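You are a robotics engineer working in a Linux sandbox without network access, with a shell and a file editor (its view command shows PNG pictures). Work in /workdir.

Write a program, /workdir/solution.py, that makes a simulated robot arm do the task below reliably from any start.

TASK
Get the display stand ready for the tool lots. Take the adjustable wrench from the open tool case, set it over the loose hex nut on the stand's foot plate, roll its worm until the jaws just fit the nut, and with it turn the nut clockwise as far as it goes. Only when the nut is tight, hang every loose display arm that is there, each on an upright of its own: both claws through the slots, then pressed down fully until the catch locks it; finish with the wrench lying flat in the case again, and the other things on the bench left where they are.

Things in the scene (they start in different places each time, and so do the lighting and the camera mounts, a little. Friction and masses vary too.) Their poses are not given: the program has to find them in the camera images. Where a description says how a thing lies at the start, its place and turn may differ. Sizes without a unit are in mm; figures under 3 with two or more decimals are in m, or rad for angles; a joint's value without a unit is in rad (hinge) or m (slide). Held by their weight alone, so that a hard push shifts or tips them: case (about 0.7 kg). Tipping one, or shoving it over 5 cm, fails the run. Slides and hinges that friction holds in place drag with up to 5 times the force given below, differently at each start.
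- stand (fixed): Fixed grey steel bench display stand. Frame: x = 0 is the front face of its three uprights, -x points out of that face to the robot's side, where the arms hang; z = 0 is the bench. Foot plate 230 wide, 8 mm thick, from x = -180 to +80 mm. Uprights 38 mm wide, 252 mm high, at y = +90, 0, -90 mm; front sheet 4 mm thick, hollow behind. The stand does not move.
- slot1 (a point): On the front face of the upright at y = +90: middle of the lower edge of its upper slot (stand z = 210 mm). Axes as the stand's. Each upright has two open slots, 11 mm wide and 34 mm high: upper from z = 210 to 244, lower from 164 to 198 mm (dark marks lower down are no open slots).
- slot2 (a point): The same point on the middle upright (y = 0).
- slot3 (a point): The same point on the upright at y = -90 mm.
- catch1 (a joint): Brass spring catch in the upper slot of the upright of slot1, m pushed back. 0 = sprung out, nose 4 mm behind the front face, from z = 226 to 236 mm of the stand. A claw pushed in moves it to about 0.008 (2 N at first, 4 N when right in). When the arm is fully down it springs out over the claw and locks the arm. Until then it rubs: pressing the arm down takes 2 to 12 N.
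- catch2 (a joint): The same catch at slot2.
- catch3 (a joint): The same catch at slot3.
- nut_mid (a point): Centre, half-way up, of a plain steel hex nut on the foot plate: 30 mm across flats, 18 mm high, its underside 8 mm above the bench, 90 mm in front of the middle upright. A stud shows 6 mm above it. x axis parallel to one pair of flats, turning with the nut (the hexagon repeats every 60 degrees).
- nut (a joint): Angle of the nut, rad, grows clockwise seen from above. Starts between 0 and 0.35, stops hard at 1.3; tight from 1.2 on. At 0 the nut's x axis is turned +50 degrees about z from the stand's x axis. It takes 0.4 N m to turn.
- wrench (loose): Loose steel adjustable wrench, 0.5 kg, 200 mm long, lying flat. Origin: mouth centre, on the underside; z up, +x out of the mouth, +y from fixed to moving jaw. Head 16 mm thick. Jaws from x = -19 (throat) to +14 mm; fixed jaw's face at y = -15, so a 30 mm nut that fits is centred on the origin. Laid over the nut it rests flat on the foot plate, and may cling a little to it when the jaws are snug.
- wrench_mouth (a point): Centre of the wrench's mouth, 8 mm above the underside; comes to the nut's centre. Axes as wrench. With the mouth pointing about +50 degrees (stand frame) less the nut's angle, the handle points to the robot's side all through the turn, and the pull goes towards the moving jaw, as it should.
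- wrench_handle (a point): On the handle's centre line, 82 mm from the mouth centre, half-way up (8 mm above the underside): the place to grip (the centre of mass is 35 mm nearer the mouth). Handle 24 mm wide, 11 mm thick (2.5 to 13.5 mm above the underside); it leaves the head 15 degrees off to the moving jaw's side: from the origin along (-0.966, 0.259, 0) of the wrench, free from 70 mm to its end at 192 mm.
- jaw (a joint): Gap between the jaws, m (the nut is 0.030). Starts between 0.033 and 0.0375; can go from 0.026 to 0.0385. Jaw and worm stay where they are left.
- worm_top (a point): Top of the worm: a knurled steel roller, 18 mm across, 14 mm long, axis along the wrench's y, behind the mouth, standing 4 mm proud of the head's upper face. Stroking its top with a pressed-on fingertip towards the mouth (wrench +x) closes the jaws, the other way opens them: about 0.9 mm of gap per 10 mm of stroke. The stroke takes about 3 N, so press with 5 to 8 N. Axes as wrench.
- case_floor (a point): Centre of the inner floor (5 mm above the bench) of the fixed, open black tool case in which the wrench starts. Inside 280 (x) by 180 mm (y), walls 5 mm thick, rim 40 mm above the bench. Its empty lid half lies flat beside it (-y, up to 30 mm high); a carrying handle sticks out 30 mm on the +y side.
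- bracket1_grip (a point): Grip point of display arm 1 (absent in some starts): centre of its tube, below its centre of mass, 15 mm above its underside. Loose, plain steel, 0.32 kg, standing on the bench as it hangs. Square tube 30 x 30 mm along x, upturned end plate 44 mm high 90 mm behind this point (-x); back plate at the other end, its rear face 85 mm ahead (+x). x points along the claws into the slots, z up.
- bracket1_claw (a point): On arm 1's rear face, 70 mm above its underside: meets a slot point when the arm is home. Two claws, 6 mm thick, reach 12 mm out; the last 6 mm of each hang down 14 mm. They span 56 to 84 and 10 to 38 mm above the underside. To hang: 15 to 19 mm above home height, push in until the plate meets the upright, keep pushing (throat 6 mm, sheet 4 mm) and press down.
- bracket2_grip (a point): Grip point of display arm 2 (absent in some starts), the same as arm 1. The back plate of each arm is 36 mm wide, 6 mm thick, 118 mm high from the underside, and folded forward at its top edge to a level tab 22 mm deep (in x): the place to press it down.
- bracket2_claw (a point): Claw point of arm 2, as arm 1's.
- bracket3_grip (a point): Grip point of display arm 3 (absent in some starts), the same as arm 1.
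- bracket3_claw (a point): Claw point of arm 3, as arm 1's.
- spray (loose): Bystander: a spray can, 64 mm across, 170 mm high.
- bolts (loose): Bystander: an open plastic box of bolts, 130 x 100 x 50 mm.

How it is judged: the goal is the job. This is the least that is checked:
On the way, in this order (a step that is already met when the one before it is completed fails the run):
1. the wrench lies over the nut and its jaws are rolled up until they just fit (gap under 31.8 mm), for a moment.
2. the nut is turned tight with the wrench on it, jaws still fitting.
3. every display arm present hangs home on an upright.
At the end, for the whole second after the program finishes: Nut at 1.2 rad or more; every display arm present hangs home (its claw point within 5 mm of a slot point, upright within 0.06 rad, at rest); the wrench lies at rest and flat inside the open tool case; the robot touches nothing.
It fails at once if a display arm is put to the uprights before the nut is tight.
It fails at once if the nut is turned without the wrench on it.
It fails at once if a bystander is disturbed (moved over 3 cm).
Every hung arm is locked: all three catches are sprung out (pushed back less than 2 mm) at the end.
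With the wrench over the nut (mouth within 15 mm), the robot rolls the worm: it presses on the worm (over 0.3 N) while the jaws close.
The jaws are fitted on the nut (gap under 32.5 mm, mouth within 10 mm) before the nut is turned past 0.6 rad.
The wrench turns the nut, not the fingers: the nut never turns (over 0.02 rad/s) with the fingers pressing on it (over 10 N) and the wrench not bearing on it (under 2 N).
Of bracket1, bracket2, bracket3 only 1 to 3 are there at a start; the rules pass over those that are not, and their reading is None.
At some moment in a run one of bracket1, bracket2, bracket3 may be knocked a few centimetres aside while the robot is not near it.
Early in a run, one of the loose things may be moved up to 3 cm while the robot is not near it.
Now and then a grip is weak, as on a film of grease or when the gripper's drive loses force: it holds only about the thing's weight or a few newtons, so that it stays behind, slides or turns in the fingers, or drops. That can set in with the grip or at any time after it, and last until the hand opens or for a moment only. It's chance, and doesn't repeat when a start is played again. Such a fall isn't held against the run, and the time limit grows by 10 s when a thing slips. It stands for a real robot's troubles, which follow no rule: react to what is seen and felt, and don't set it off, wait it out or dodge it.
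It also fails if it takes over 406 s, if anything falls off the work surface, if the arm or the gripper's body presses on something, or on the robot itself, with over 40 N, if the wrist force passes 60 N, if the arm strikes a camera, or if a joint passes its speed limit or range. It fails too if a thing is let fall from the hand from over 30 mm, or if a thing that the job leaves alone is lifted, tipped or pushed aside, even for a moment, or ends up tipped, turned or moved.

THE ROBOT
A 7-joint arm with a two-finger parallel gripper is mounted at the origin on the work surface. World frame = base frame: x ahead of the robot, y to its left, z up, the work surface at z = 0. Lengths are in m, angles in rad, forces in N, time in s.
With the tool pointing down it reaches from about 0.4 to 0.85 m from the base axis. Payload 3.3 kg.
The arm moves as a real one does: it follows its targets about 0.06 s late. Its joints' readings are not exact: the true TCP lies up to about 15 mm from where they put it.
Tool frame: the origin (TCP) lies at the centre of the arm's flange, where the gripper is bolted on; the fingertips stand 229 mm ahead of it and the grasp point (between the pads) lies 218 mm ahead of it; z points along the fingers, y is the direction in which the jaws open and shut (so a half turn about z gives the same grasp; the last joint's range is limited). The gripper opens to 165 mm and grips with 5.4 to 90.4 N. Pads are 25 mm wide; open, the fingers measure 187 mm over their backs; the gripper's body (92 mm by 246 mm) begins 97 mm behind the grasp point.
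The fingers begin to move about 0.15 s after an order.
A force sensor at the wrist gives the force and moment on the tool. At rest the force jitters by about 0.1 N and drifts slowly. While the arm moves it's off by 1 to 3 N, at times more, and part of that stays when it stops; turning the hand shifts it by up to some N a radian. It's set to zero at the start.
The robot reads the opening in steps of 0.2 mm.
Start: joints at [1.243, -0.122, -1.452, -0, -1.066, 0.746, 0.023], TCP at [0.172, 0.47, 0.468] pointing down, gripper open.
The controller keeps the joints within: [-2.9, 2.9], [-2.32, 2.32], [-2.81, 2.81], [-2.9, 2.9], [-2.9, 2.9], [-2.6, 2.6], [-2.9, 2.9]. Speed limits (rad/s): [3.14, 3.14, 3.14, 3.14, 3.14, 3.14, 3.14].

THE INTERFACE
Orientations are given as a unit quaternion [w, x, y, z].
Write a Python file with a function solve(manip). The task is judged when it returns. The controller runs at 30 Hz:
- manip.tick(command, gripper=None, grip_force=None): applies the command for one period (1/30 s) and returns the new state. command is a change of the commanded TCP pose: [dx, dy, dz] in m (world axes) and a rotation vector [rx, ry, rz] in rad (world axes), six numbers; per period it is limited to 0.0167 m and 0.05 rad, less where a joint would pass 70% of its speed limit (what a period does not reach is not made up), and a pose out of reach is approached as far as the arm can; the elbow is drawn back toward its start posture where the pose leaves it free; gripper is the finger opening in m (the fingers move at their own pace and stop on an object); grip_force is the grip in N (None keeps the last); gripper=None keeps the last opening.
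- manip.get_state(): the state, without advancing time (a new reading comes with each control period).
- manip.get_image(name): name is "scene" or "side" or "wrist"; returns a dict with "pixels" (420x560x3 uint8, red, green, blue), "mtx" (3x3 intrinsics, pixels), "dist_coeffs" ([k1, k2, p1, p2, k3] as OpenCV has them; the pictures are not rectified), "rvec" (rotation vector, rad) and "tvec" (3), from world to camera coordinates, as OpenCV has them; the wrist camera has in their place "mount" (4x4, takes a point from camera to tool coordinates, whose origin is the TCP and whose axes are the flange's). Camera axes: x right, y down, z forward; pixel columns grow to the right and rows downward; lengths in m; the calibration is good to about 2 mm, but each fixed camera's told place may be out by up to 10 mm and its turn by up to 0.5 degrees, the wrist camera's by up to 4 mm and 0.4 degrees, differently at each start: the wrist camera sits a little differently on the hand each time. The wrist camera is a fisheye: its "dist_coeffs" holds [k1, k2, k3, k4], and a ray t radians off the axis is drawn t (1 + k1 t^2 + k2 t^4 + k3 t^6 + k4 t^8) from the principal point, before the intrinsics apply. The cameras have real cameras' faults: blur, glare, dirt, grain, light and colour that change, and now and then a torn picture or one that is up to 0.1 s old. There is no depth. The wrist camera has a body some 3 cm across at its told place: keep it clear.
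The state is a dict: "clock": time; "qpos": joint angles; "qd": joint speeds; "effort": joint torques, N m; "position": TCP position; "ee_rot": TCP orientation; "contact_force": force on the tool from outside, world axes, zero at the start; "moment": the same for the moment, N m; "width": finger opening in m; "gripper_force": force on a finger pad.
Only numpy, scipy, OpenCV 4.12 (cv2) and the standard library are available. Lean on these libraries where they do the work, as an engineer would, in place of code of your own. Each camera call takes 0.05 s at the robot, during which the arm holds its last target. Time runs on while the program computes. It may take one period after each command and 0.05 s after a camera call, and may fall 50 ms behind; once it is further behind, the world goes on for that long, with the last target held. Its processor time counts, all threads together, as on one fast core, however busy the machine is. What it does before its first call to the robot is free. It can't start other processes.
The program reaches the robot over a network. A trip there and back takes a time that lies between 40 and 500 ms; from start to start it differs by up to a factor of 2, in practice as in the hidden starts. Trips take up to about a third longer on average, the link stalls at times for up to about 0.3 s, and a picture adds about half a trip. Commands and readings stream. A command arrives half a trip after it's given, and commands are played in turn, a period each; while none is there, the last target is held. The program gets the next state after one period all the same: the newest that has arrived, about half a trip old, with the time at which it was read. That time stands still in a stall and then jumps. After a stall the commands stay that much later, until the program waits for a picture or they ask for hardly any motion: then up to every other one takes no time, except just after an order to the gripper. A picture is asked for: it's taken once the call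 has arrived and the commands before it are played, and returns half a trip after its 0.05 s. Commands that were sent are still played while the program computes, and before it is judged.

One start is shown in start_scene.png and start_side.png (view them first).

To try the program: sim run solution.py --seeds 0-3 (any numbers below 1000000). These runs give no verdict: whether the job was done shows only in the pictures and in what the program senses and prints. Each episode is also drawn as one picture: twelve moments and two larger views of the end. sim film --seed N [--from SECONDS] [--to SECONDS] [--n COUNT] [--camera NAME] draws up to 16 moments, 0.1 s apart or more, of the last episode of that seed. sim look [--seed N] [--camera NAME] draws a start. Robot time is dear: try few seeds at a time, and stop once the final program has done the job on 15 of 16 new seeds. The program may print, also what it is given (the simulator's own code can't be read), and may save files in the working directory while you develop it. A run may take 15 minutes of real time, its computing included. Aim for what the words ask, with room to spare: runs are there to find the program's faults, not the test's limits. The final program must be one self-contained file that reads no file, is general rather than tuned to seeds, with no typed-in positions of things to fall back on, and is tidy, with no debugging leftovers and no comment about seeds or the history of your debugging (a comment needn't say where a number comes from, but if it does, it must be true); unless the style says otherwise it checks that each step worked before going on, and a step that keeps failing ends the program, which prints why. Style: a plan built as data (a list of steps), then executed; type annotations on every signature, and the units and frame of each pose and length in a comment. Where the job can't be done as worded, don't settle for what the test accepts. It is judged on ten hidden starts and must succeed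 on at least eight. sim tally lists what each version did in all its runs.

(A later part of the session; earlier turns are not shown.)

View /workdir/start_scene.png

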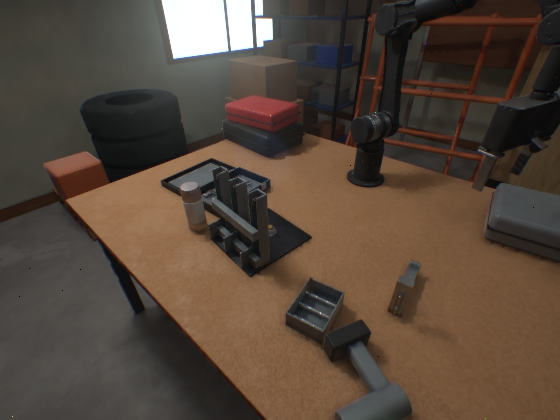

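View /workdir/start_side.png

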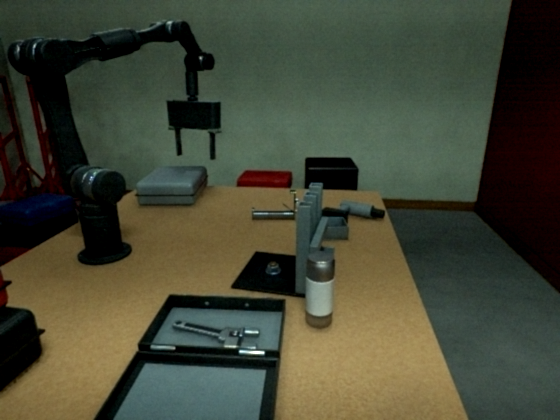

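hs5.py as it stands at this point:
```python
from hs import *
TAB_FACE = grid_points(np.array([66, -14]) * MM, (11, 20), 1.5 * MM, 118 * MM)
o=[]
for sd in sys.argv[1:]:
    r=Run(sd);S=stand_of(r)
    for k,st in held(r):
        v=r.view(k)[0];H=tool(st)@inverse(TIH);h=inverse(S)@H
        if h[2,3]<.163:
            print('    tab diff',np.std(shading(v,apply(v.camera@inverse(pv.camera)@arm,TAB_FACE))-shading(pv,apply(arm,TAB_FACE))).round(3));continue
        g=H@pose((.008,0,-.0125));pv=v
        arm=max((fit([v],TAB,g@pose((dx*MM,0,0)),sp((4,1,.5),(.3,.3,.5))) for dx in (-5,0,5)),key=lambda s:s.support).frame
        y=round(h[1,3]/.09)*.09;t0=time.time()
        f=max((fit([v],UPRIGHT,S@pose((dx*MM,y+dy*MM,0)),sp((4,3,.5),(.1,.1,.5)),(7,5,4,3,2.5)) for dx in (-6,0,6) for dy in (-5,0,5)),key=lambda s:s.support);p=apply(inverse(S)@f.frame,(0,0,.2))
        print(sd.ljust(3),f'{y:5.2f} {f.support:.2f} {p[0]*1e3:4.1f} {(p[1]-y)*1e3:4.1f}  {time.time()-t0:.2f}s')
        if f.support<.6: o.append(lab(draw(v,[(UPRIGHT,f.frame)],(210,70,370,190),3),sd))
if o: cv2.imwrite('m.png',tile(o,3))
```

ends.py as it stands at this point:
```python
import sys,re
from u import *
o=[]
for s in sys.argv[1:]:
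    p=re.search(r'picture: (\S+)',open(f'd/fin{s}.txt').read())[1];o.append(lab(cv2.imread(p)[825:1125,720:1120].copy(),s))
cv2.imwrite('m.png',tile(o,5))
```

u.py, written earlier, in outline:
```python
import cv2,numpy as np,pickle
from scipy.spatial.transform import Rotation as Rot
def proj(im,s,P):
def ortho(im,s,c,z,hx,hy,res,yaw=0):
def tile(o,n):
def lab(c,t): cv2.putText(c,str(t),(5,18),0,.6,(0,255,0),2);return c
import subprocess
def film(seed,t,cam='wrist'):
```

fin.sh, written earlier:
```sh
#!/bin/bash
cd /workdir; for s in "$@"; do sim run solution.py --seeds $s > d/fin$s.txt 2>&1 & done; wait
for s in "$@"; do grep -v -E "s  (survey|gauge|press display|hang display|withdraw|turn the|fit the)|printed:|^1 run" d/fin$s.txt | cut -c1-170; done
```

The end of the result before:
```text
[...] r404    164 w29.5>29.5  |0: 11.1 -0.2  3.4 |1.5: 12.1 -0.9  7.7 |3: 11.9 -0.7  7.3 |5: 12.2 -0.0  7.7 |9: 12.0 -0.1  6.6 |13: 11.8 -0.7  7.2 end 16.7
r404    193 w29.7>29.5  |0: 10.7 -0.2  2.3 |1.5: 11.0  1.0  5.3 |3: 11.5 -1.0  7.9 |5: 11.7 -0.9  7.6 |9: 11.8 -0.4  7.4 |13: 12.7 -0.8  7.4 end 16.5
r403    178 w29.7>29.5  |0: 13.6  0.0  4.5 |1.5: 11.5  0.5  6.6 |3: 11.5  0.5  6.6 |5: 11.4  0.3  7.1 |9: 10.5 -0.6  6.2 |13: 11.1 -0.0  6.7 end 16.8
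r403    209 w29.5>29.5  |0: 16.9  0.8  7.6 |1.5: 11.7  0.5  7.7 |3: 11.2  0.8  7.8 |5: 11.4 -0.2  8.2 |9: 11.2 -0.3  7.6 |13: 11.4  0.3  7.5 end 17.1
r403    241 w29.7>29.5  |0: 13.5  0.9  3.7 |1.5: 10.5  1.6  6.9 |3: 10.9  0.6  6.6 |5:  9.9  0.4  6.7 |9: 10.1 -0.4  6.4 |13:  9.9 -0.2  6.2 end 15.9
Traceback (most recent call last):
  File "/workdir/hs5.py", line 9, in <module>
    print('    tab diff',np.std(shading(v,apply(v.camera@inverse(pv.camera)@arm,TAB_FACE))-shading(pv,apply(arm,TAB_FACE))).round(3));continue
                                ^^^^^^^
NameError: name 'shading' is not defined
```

```bash
cd /workdir && sed -i 's/^o=\[\]/o=[];shading=lambda v,p:sample(v.logs,v.project(p)).mean(2)/' hs5.py && python3 hs5.py 404 403 | grep diff; md5sum solution.py; ./fin.sh 500 501 502 503; ./fin.sh 504 505 506 507; python3 ends.py 500 501 502 503 504 505 506 507
```

View /workdir/m.png

```text
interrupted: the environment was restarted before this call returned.
```

```text
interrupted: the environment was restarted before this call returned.
```

Call bash:
```json
{"restart": true}
```

```bash
cd /workdir; cat src/[a-z]_*.py | diff - solution.py && echo same; md5sum solution.py cand4.py; python3 -c "import ast;ast.parse(open('solution.py').read());print('parses')"; pgrep -af "sim run"; ls -l d/fin5*.txt; for f in d/fin5*.txt; do echo $f; grep -v -E "s  (survey|gauge|press display|hang display|withdraw|turn the|fit the|set the|return the)|printed:|^1 run" $f | cut -c1-150; done; timeout 30 sim tally | tail -8; nproc
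```

```text
same
35f67854b81dac90bb0fb0c4041ba06b  solution.py
c8d38e1e827a8b6e4b5c71b7bed747da  cand4.py
parses
-rw-r--r-- 1 agent agent 1051 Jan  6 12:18 d/fin500.txt
-rw-r--r-- 1 agent agent 1097 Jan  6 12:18 d/fin501.txt
-rw-r--r-- 1 agent agent 1098 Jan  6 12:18 d/fin502.txt
-rw-r--r-- 1 agent agent    0 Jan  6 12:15 d/fin503.txt
d/fin500.txt
seed 500: ran (187.1 s, 0.91 s of it while the program computed)
  peaks (forces smoothed over 0.04 s; joint_speed as a share of its limit): {'wrist_N': 32.78, 'joint_speed': 0.37}
      65.9 s  backlash 12.1 degrees
      91.5 s  backlash 1.4 degrees
     106.1 s  wrench turned to -29.5 degrees, torque from 2.4 to 3.7 N m
     145.7 s  the wrench is seen lying in the case
     152.2 s  1 loose display arm(s)
     179.5 s  tab pressed to +0.1 mm of its home height
     184.5 s  0 loose display arm(s)
     185.6 s  done
seed 500 drawn, picture: /workdir/pics/film_80_500.png
d/fin501.txt
seed 501: ran (194.6 s, 0.92 s of it while the program computed)
  peaks (forces smoothed over 0.04 s; joint_speed as a share of its limit): {'wrist_N': 26.46, 'joint_speed': 0.45}
      33.2 s  the fixed jaw's tip met the nut
      71.4 s  backlash 15.9 degrees
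      97.7 s  backlash 0.5 degrees
     109.6 s  wrench turned to -30.0 degrees, torque from 1.0 to 2.2 N m
     149.5 s  the wrench is seen lying in the case
     156.3 s  1 loose display arm(s)
     186.5 s  tab pressed to +0.3 mm of its home height
     191.9 s  0 loose display arm(s)
     193.1 s  done
seed 501 drawn, picture: /workdir/pics/film_79_501.png
d/fin502.txt
seed 502: ran (197.11 s, 0.91 s of it while the program computed)
  peaks (forces smoothed over 0.04 s; joint_speed as a share of its limit): {'wrist_N': 32.01, 'joint_speed': 0.39}
      34.3 s  the fixed jaw's tip met the nut
      70.4 s  backlash 12.9 degrees
      96.7 s  backlash 2.0 degrees
     112.3 s  wrench turned to -30.3 degrees, torque from 2.3 to 3.6 N m
     153.0 s  the wrench is seen lying in the case
     160.0 s  1 loose display arm(s)
     189.1 s  tab pressed to +0.3 mm of its home height
     194.5 s  0 loose display arm(s)
     195.6 s  done
seed 502 drawn, picture: /workdir/pics/film_81_502.png
d/fin503.txt
version 30, dev303.py: 1 runs, on seeds 303; peak wrist force 25 N, highest fall 0 mm, largest shift of a thing to be left alone 0 mm
version 31, solution.py: 12 runs, on seeds 400-411; peak wrist force 34 N, highest fall 8 mm, largest shift of a thing to be left alone 0 mm
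version 32, dev404.py: 1 runs, on seeds 404; peak wrist force 30 N, highest fall 8 mm, largest shift of a thing to be left alone 0 mm
version 33, dev404.py: 1 runs, on seeds 404; peak wrist force 30 N, highest fall 0 mm, largest shift of a thing to be left alone 0 mm
version 34, dev403.py: 1 runs, on seeds 403; peak wrist force 26 N, highest fall 0 mm, largest shift of a thing to be left alone 0 mm
version 35, dev404.py: 1 runs, on seeds 404; peak wrist force 28 N, highest fall 0 mm, largest shift of a thing to be left alone 0 mm
version 36, dev403.py: 1 runs, on seeds 403; peak wrist force 26 N, highest fall 0 mm, largest shift of a thing to be left alone 0 mm
version 37, solution.py as it stands: 4 runs, on seeds 500-503; peak wrist force 33 N, highest fall 1 mm, largest shift of a thing to be left alone 0 mm
4
```

```bash
cd /workdir && ls -l pics/*_50[0-3].png; timeout 290 ./fin.sh 504 505 506 507 | grep -v -E "s  (set the|return the)"; timeout 20 python3 ends.py 500 501 502 504 505 506 507
```

View /workdir/m.png

```text
-rw-r--r-- 1 agent agent 1907357 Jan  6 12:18 pics/film_79_501.png
-rw-r--r-- 1 agent agent 1547281 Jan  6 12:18 pics/film_80_500.png
-rw-r--r-- 1 agent agent 1863108 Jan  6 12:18 pics/film_81_502.png
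Traceback (most recent call last):
  File "/workdir/ends.py", line 5, in <module>
    p=re.search(r'picture: (\S+)',open(f'd/fin{s}.txt').read())[1];o.append(lab(cv2.imread(p)[825:1125,720:1120].copy(),s))
      ~~~~~~~~~~~~~~~~~~~~~~~~~~~~~~~~~~~~~~~~~~~~~~~~~~~~~~~~~^^^
TypeError: 'NoneType' object is not subscriptable
```

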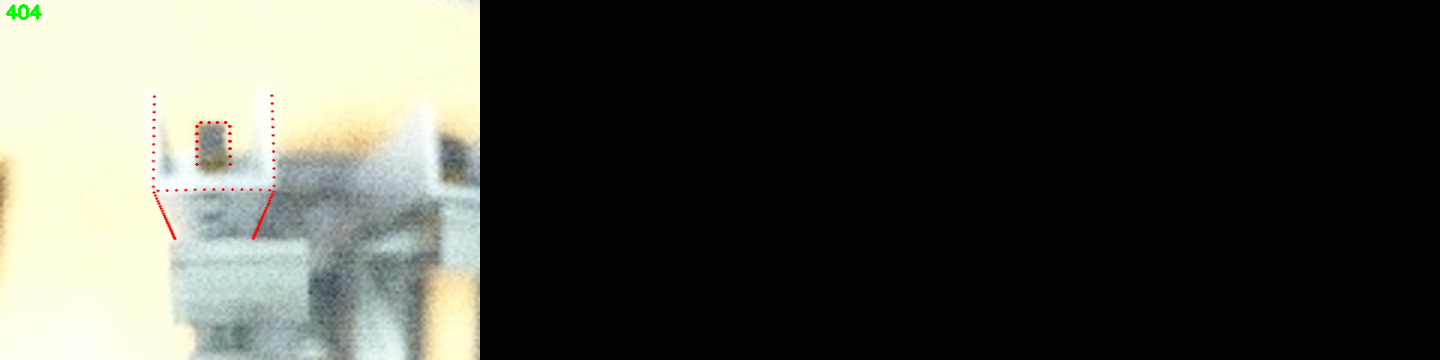

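```bash
cd /workdir; pgrep -af "sim" | head; uptime; wc -c d/fin50*.txt; ls -lt pics | head -6; timeout 15 sim tally | tail -2; timeout 15 python3 - <<'E'
from u import *
import glob
fs=sorted(glob.glob('pics/film_*_50?.png'),key=lambda p:p[-7:])+['pics/film_76_403.png','pics/film_77_404.png']
cv2.imwrite('m.png',tile([lab(cv2.imread(p)[825:1125,720:1120].copy(),p[-7:-4]) for p in fs],5))
E
```

View /workdir/m.png

```text
 12:24:21 up  3:57,  0 users,  load average: 1.73, 2.77, 2.27
1051 d/fin500.txt
1097 d/fin501.txt
1098 d/fin502.txt
   0 d/fin503.txt
1218 d/fin504.txt
   0 d/fin505.txt
1381 d/fin506.txt
1050 d/fin507.txt
6895 total
total 237672
-rw-r--r-- 1 agent agent 1989505 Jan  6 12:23 film_84_504.png
-rw-r--r-- 1 agent agent 2010755 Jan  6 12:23 film_82_506.png
-rw-r--r-- 1 agent agent 1918821 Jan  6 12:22 film_85_507.png
-rw-r--r-- 1 agent agent 1907357 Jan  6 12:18 film_79_501.png
-rw-r--r-- 1 agent agent 1863108 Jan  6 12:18 film_81_502.png
version 36, dev403.py: 1 runs, on seeds 403; peak wrist force 26 N, highest fall 0 mm, largest shift of a thing to be left alone 0 mm
version 37, solution.py as it stands: 8 runs, on seeds 500-507; peak wrist force 36 N, highest fall 1 mm, largest shift of a thing to be left alone 0 mm
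```

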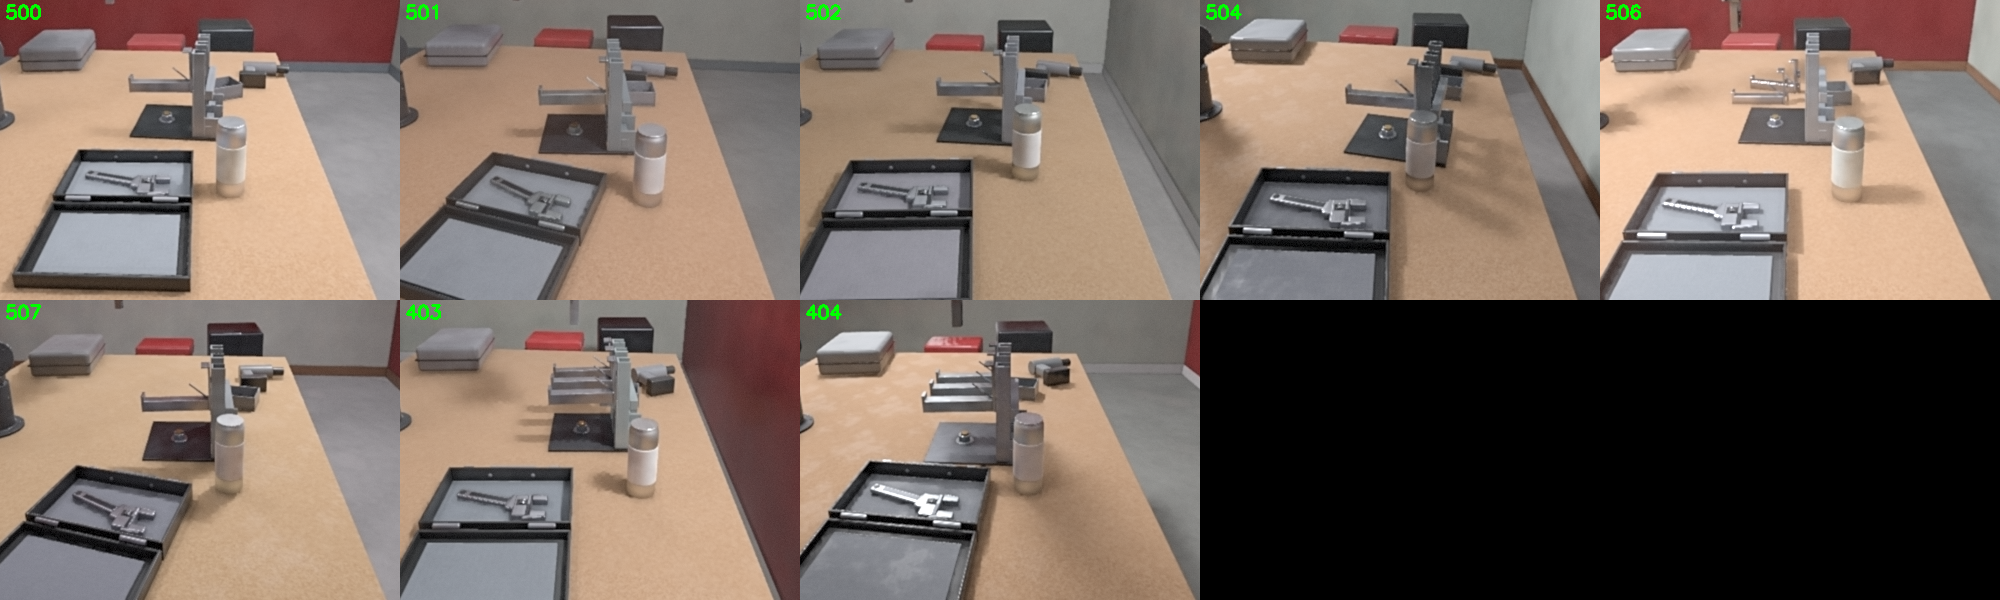

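```bash
cd /workdir && cat d/fin506.txt | cut -c1-170; for s in 504 507; do grep -E "ran|peaks|failed|tip|done|tab|backlash" d/fin$s.txt | cut -c1-150; done; timeout 20 sim film --seed 505 --n 4 --camera side; timeout 20 sim film --seed 503 --n 4 --camera side
```

View /workdir/pics/film_82_506.png

```text
seed 506: ran (202.38 s, 1.23 s of it while the program computed)
  peaks (forces smoothed over 0.04 s; joint_speed as a share of its limit): {'wrist_N': 32.14, 'joint_speed': 0.39}
  printed:
       0.0 s  survey the bench
       6.2 s  gauge the stand
      12.5 s  set the wrench on the nut
      36.1 s  fit the jaws
      67.8 s  backlash 20.1 degrees
      97.0 s  backlash 1.3 degrees
      97.0 s  turn the nut
     110.9 s  wrench turned to -33.1 degrees, torque from 2.4 to 3.6 N m
     110.9 s  return the wrench
     151.4 s  the wrench is seen lying in the case
     151.4 s  hang display arm 1
     158.3 s  1 loose display arm(s)
     160.6 s  failed: the display arm is no longer there
     162.9 s  hang display arm 1
     167.7 s  1 loose display arm(s)
     170.0 s  failed: the display arm is no longer there
     172.4 s  hang display arm 1
     177.2 s  1 loose display arm(s)
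     179.6 s  failed: the display arm is no longer there
     182.0 s  hang display arm 1
     186.7 s  1 loose display arm(s)
     189.0 s  failed: the display arm is no longer there
     191.4 s  hang display arm 1
     196.2 s  1 loose display arm(s)
     198.5 s  failed: the display arm is no longer there
     200.9 s  giving up: could not hang display arm 1 (try 5 of 5) because the display arm is no longer there
seed 506 drawn, picture: /workdir/pics/film_82_506.png
1 run
seed 504: ran (221.16 s, 1.28 s of it while the program computed)
  peaks (forces smoothed over 0.04 s; joint_speed as a share of its limit): {'wrist_N': 35.82, 'joint_speed': 0.39}
      22.1 s  failed: the grip went weak
      82.4 s  backlash 19.2 degrees
     111.5 s  backlash 2.0 degrees
     149.0 s  failed: the grip on the wrench is weak
     213.1 s  tab pressed to +0.1 mm of its home height
     219.7 s  done
seed 507: ran (183.35 s, 0.9 s of it while the program computed)
  peaks (forces smoothed over 0.04 s; joint_speed as a share of its limit): {'wrist_N': 25.54, 'joint_speed': 0.44}
      64.2 s  backlash 8.2 degrees
      86.9 s  backlash 2.9 degrees
     175.5 s  tab pressed to +0.2 mm of its home height
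     181.8 s  done
picture: /workdir/pics/part_190_505.png
picture: /workdir/pics/part_191_503.png
```

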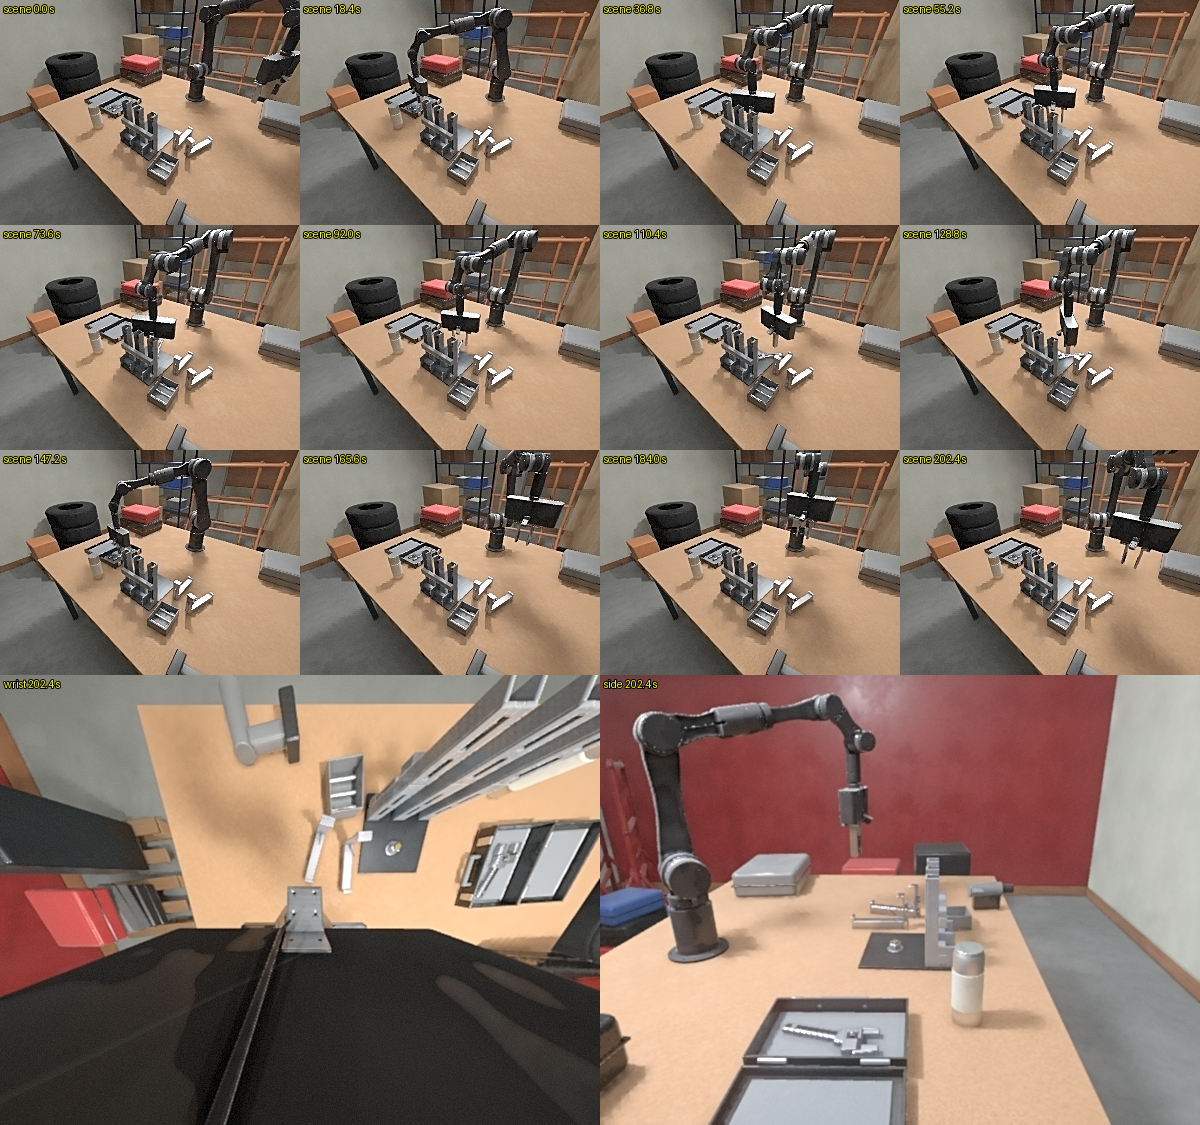

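```bash
cd /workdir && timeout 10 sim tally | tail -1; diff <(sed -n '/def find_arms/,/def drag_clear/p' cand4.py) <(sed -n '/def find_arms/,/def drag_clear/p' solution.py) && echo "arm finding identical in both versions"; grep -n -i -E "seed|debug|pickle|open\(|shading" solution.py; awk 'length>120' solution.py | wc -l
```

View /workdir/pics/part_190_505.png

View /workdir/pics/part_191_503.png

```text
version 37, solution.py as it stands: 8 runs, on seeds 500-507; peak wrist force 36 N, highest fall 1 mm, largest shift of a thing to be left alone 0 mm
arm finding identical in both versions
0
```

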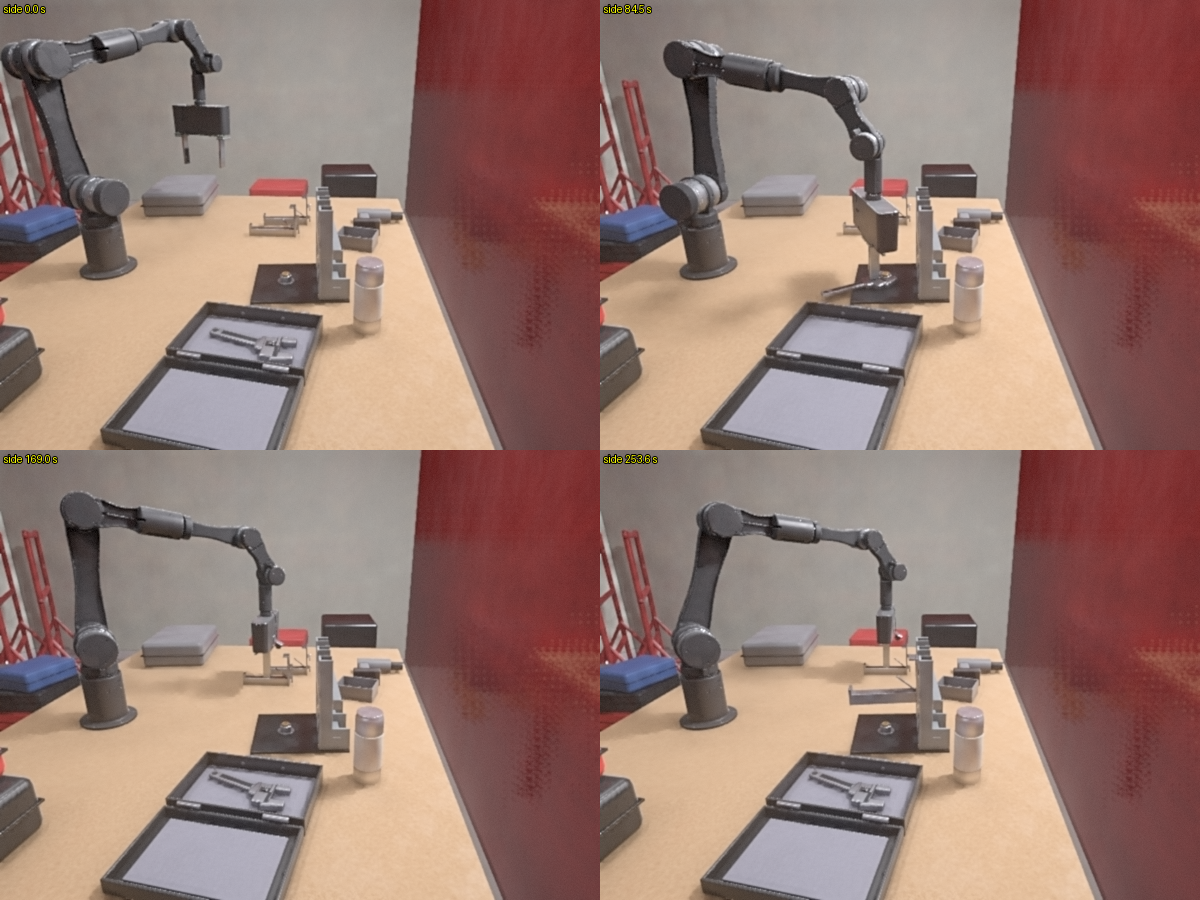

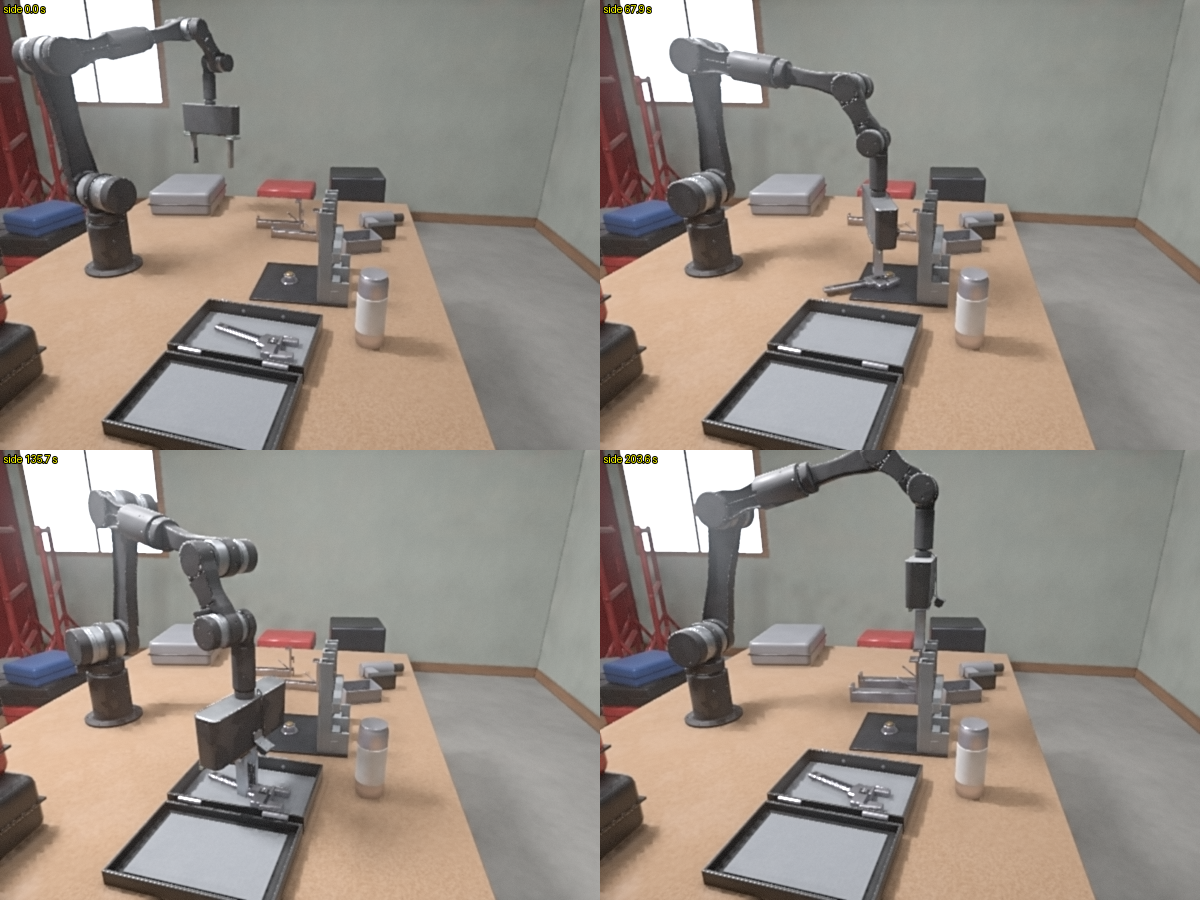

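```bash
cd /workdir && timeout 365 ./fin.sh 503 505 508 509 >/dev/null; for s in 503 505 508 509; do echo "== $s"; grep -E "ran|peaks|failed|recovering|giving|tip|done|tab|loose|turned" d/fin$s.txt | cut -c1-140; done; timeout 10 python3 ends.py $(for s in 503 505 508 509; do grep -q picture d/fin$s.txt && echo $s; done); timeout 10 sim tally | tail -1; md5sum solution.py
```

View /workdir/m.png

```text
== 503
seed 503: ran (211.96 s, 0.83 s of it while the program computed)
  peaks (forces smoothed over 0.04 s; joint_speed as a share of its limit): {'wrist_N': 26.33, 'joint_speed': 0.4}
     102.1 s  wrench turned to -28.0 degrees, torque from 2.0 to 3.2 N m
     146.8 s  2 loose display arm(s)
     174.1 s  tab pressed to +0.2 mm of its home height
     204.7 s  tab pressed to +0.1 mm of its home height
     209.5 s  0 loose display arm(s)
     210.5 s  done
== 505
== 508
seed 508: ran (201.88 s, 0.92 s of it while the program computed)
  peaks (forces smoothed over 0.04 s; joint_speed as a share of its limit): {'wrist_N': 26.69, 'joint_speed': 0.39}
      34.2 s  the fixed jaw's tip met the nut
     117.5 s  wrench turned to -30.7 degrees, torque from 1.8 to 3.0 N m
     164.4 s  1 loose display arm(s)
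     193.8 s  tab pressed to +0.2 mm of its home height
     199.2 s  0 loose display arm(s)
     200.3 s  done
== 509
seed 509: ran (237.67 s, 0.78 s of it while the program computed)
  peaks (forces smoothed over 0.04 s; joint_speed as a share of its limit): {'wrist_N': 24.6, 'joint_speed': 0.45}
      31.2 s  the fixed jaw's tip met the nut
     105.5 s  wrench turned to -30.2 degrees, torque from 1.8 to 3.0 N m
     149.8 s  3 loose display arm(s)
     176.7 s  tab pressed to +0.2 mm of its home height
     206.0 s  tab pressed to +0.1 mm of its home height
     235.5 s  tab pressed to +0.0 mm of its home height
     236.2 s  done
version 37, solution.py as it stands: 11 runs, on seeds 500-509; peak wrist force 36 N, highest fall 1 mm, largest shift of a thing to be left alone 0 mm
35f67854b81dac90bb0fb0c4041ba06b  solution.py
```

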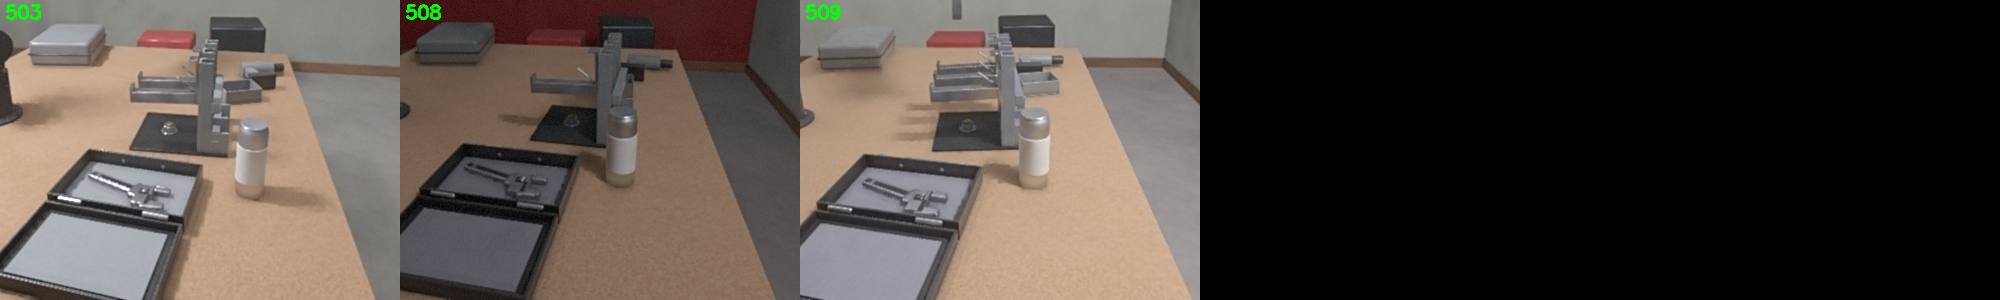

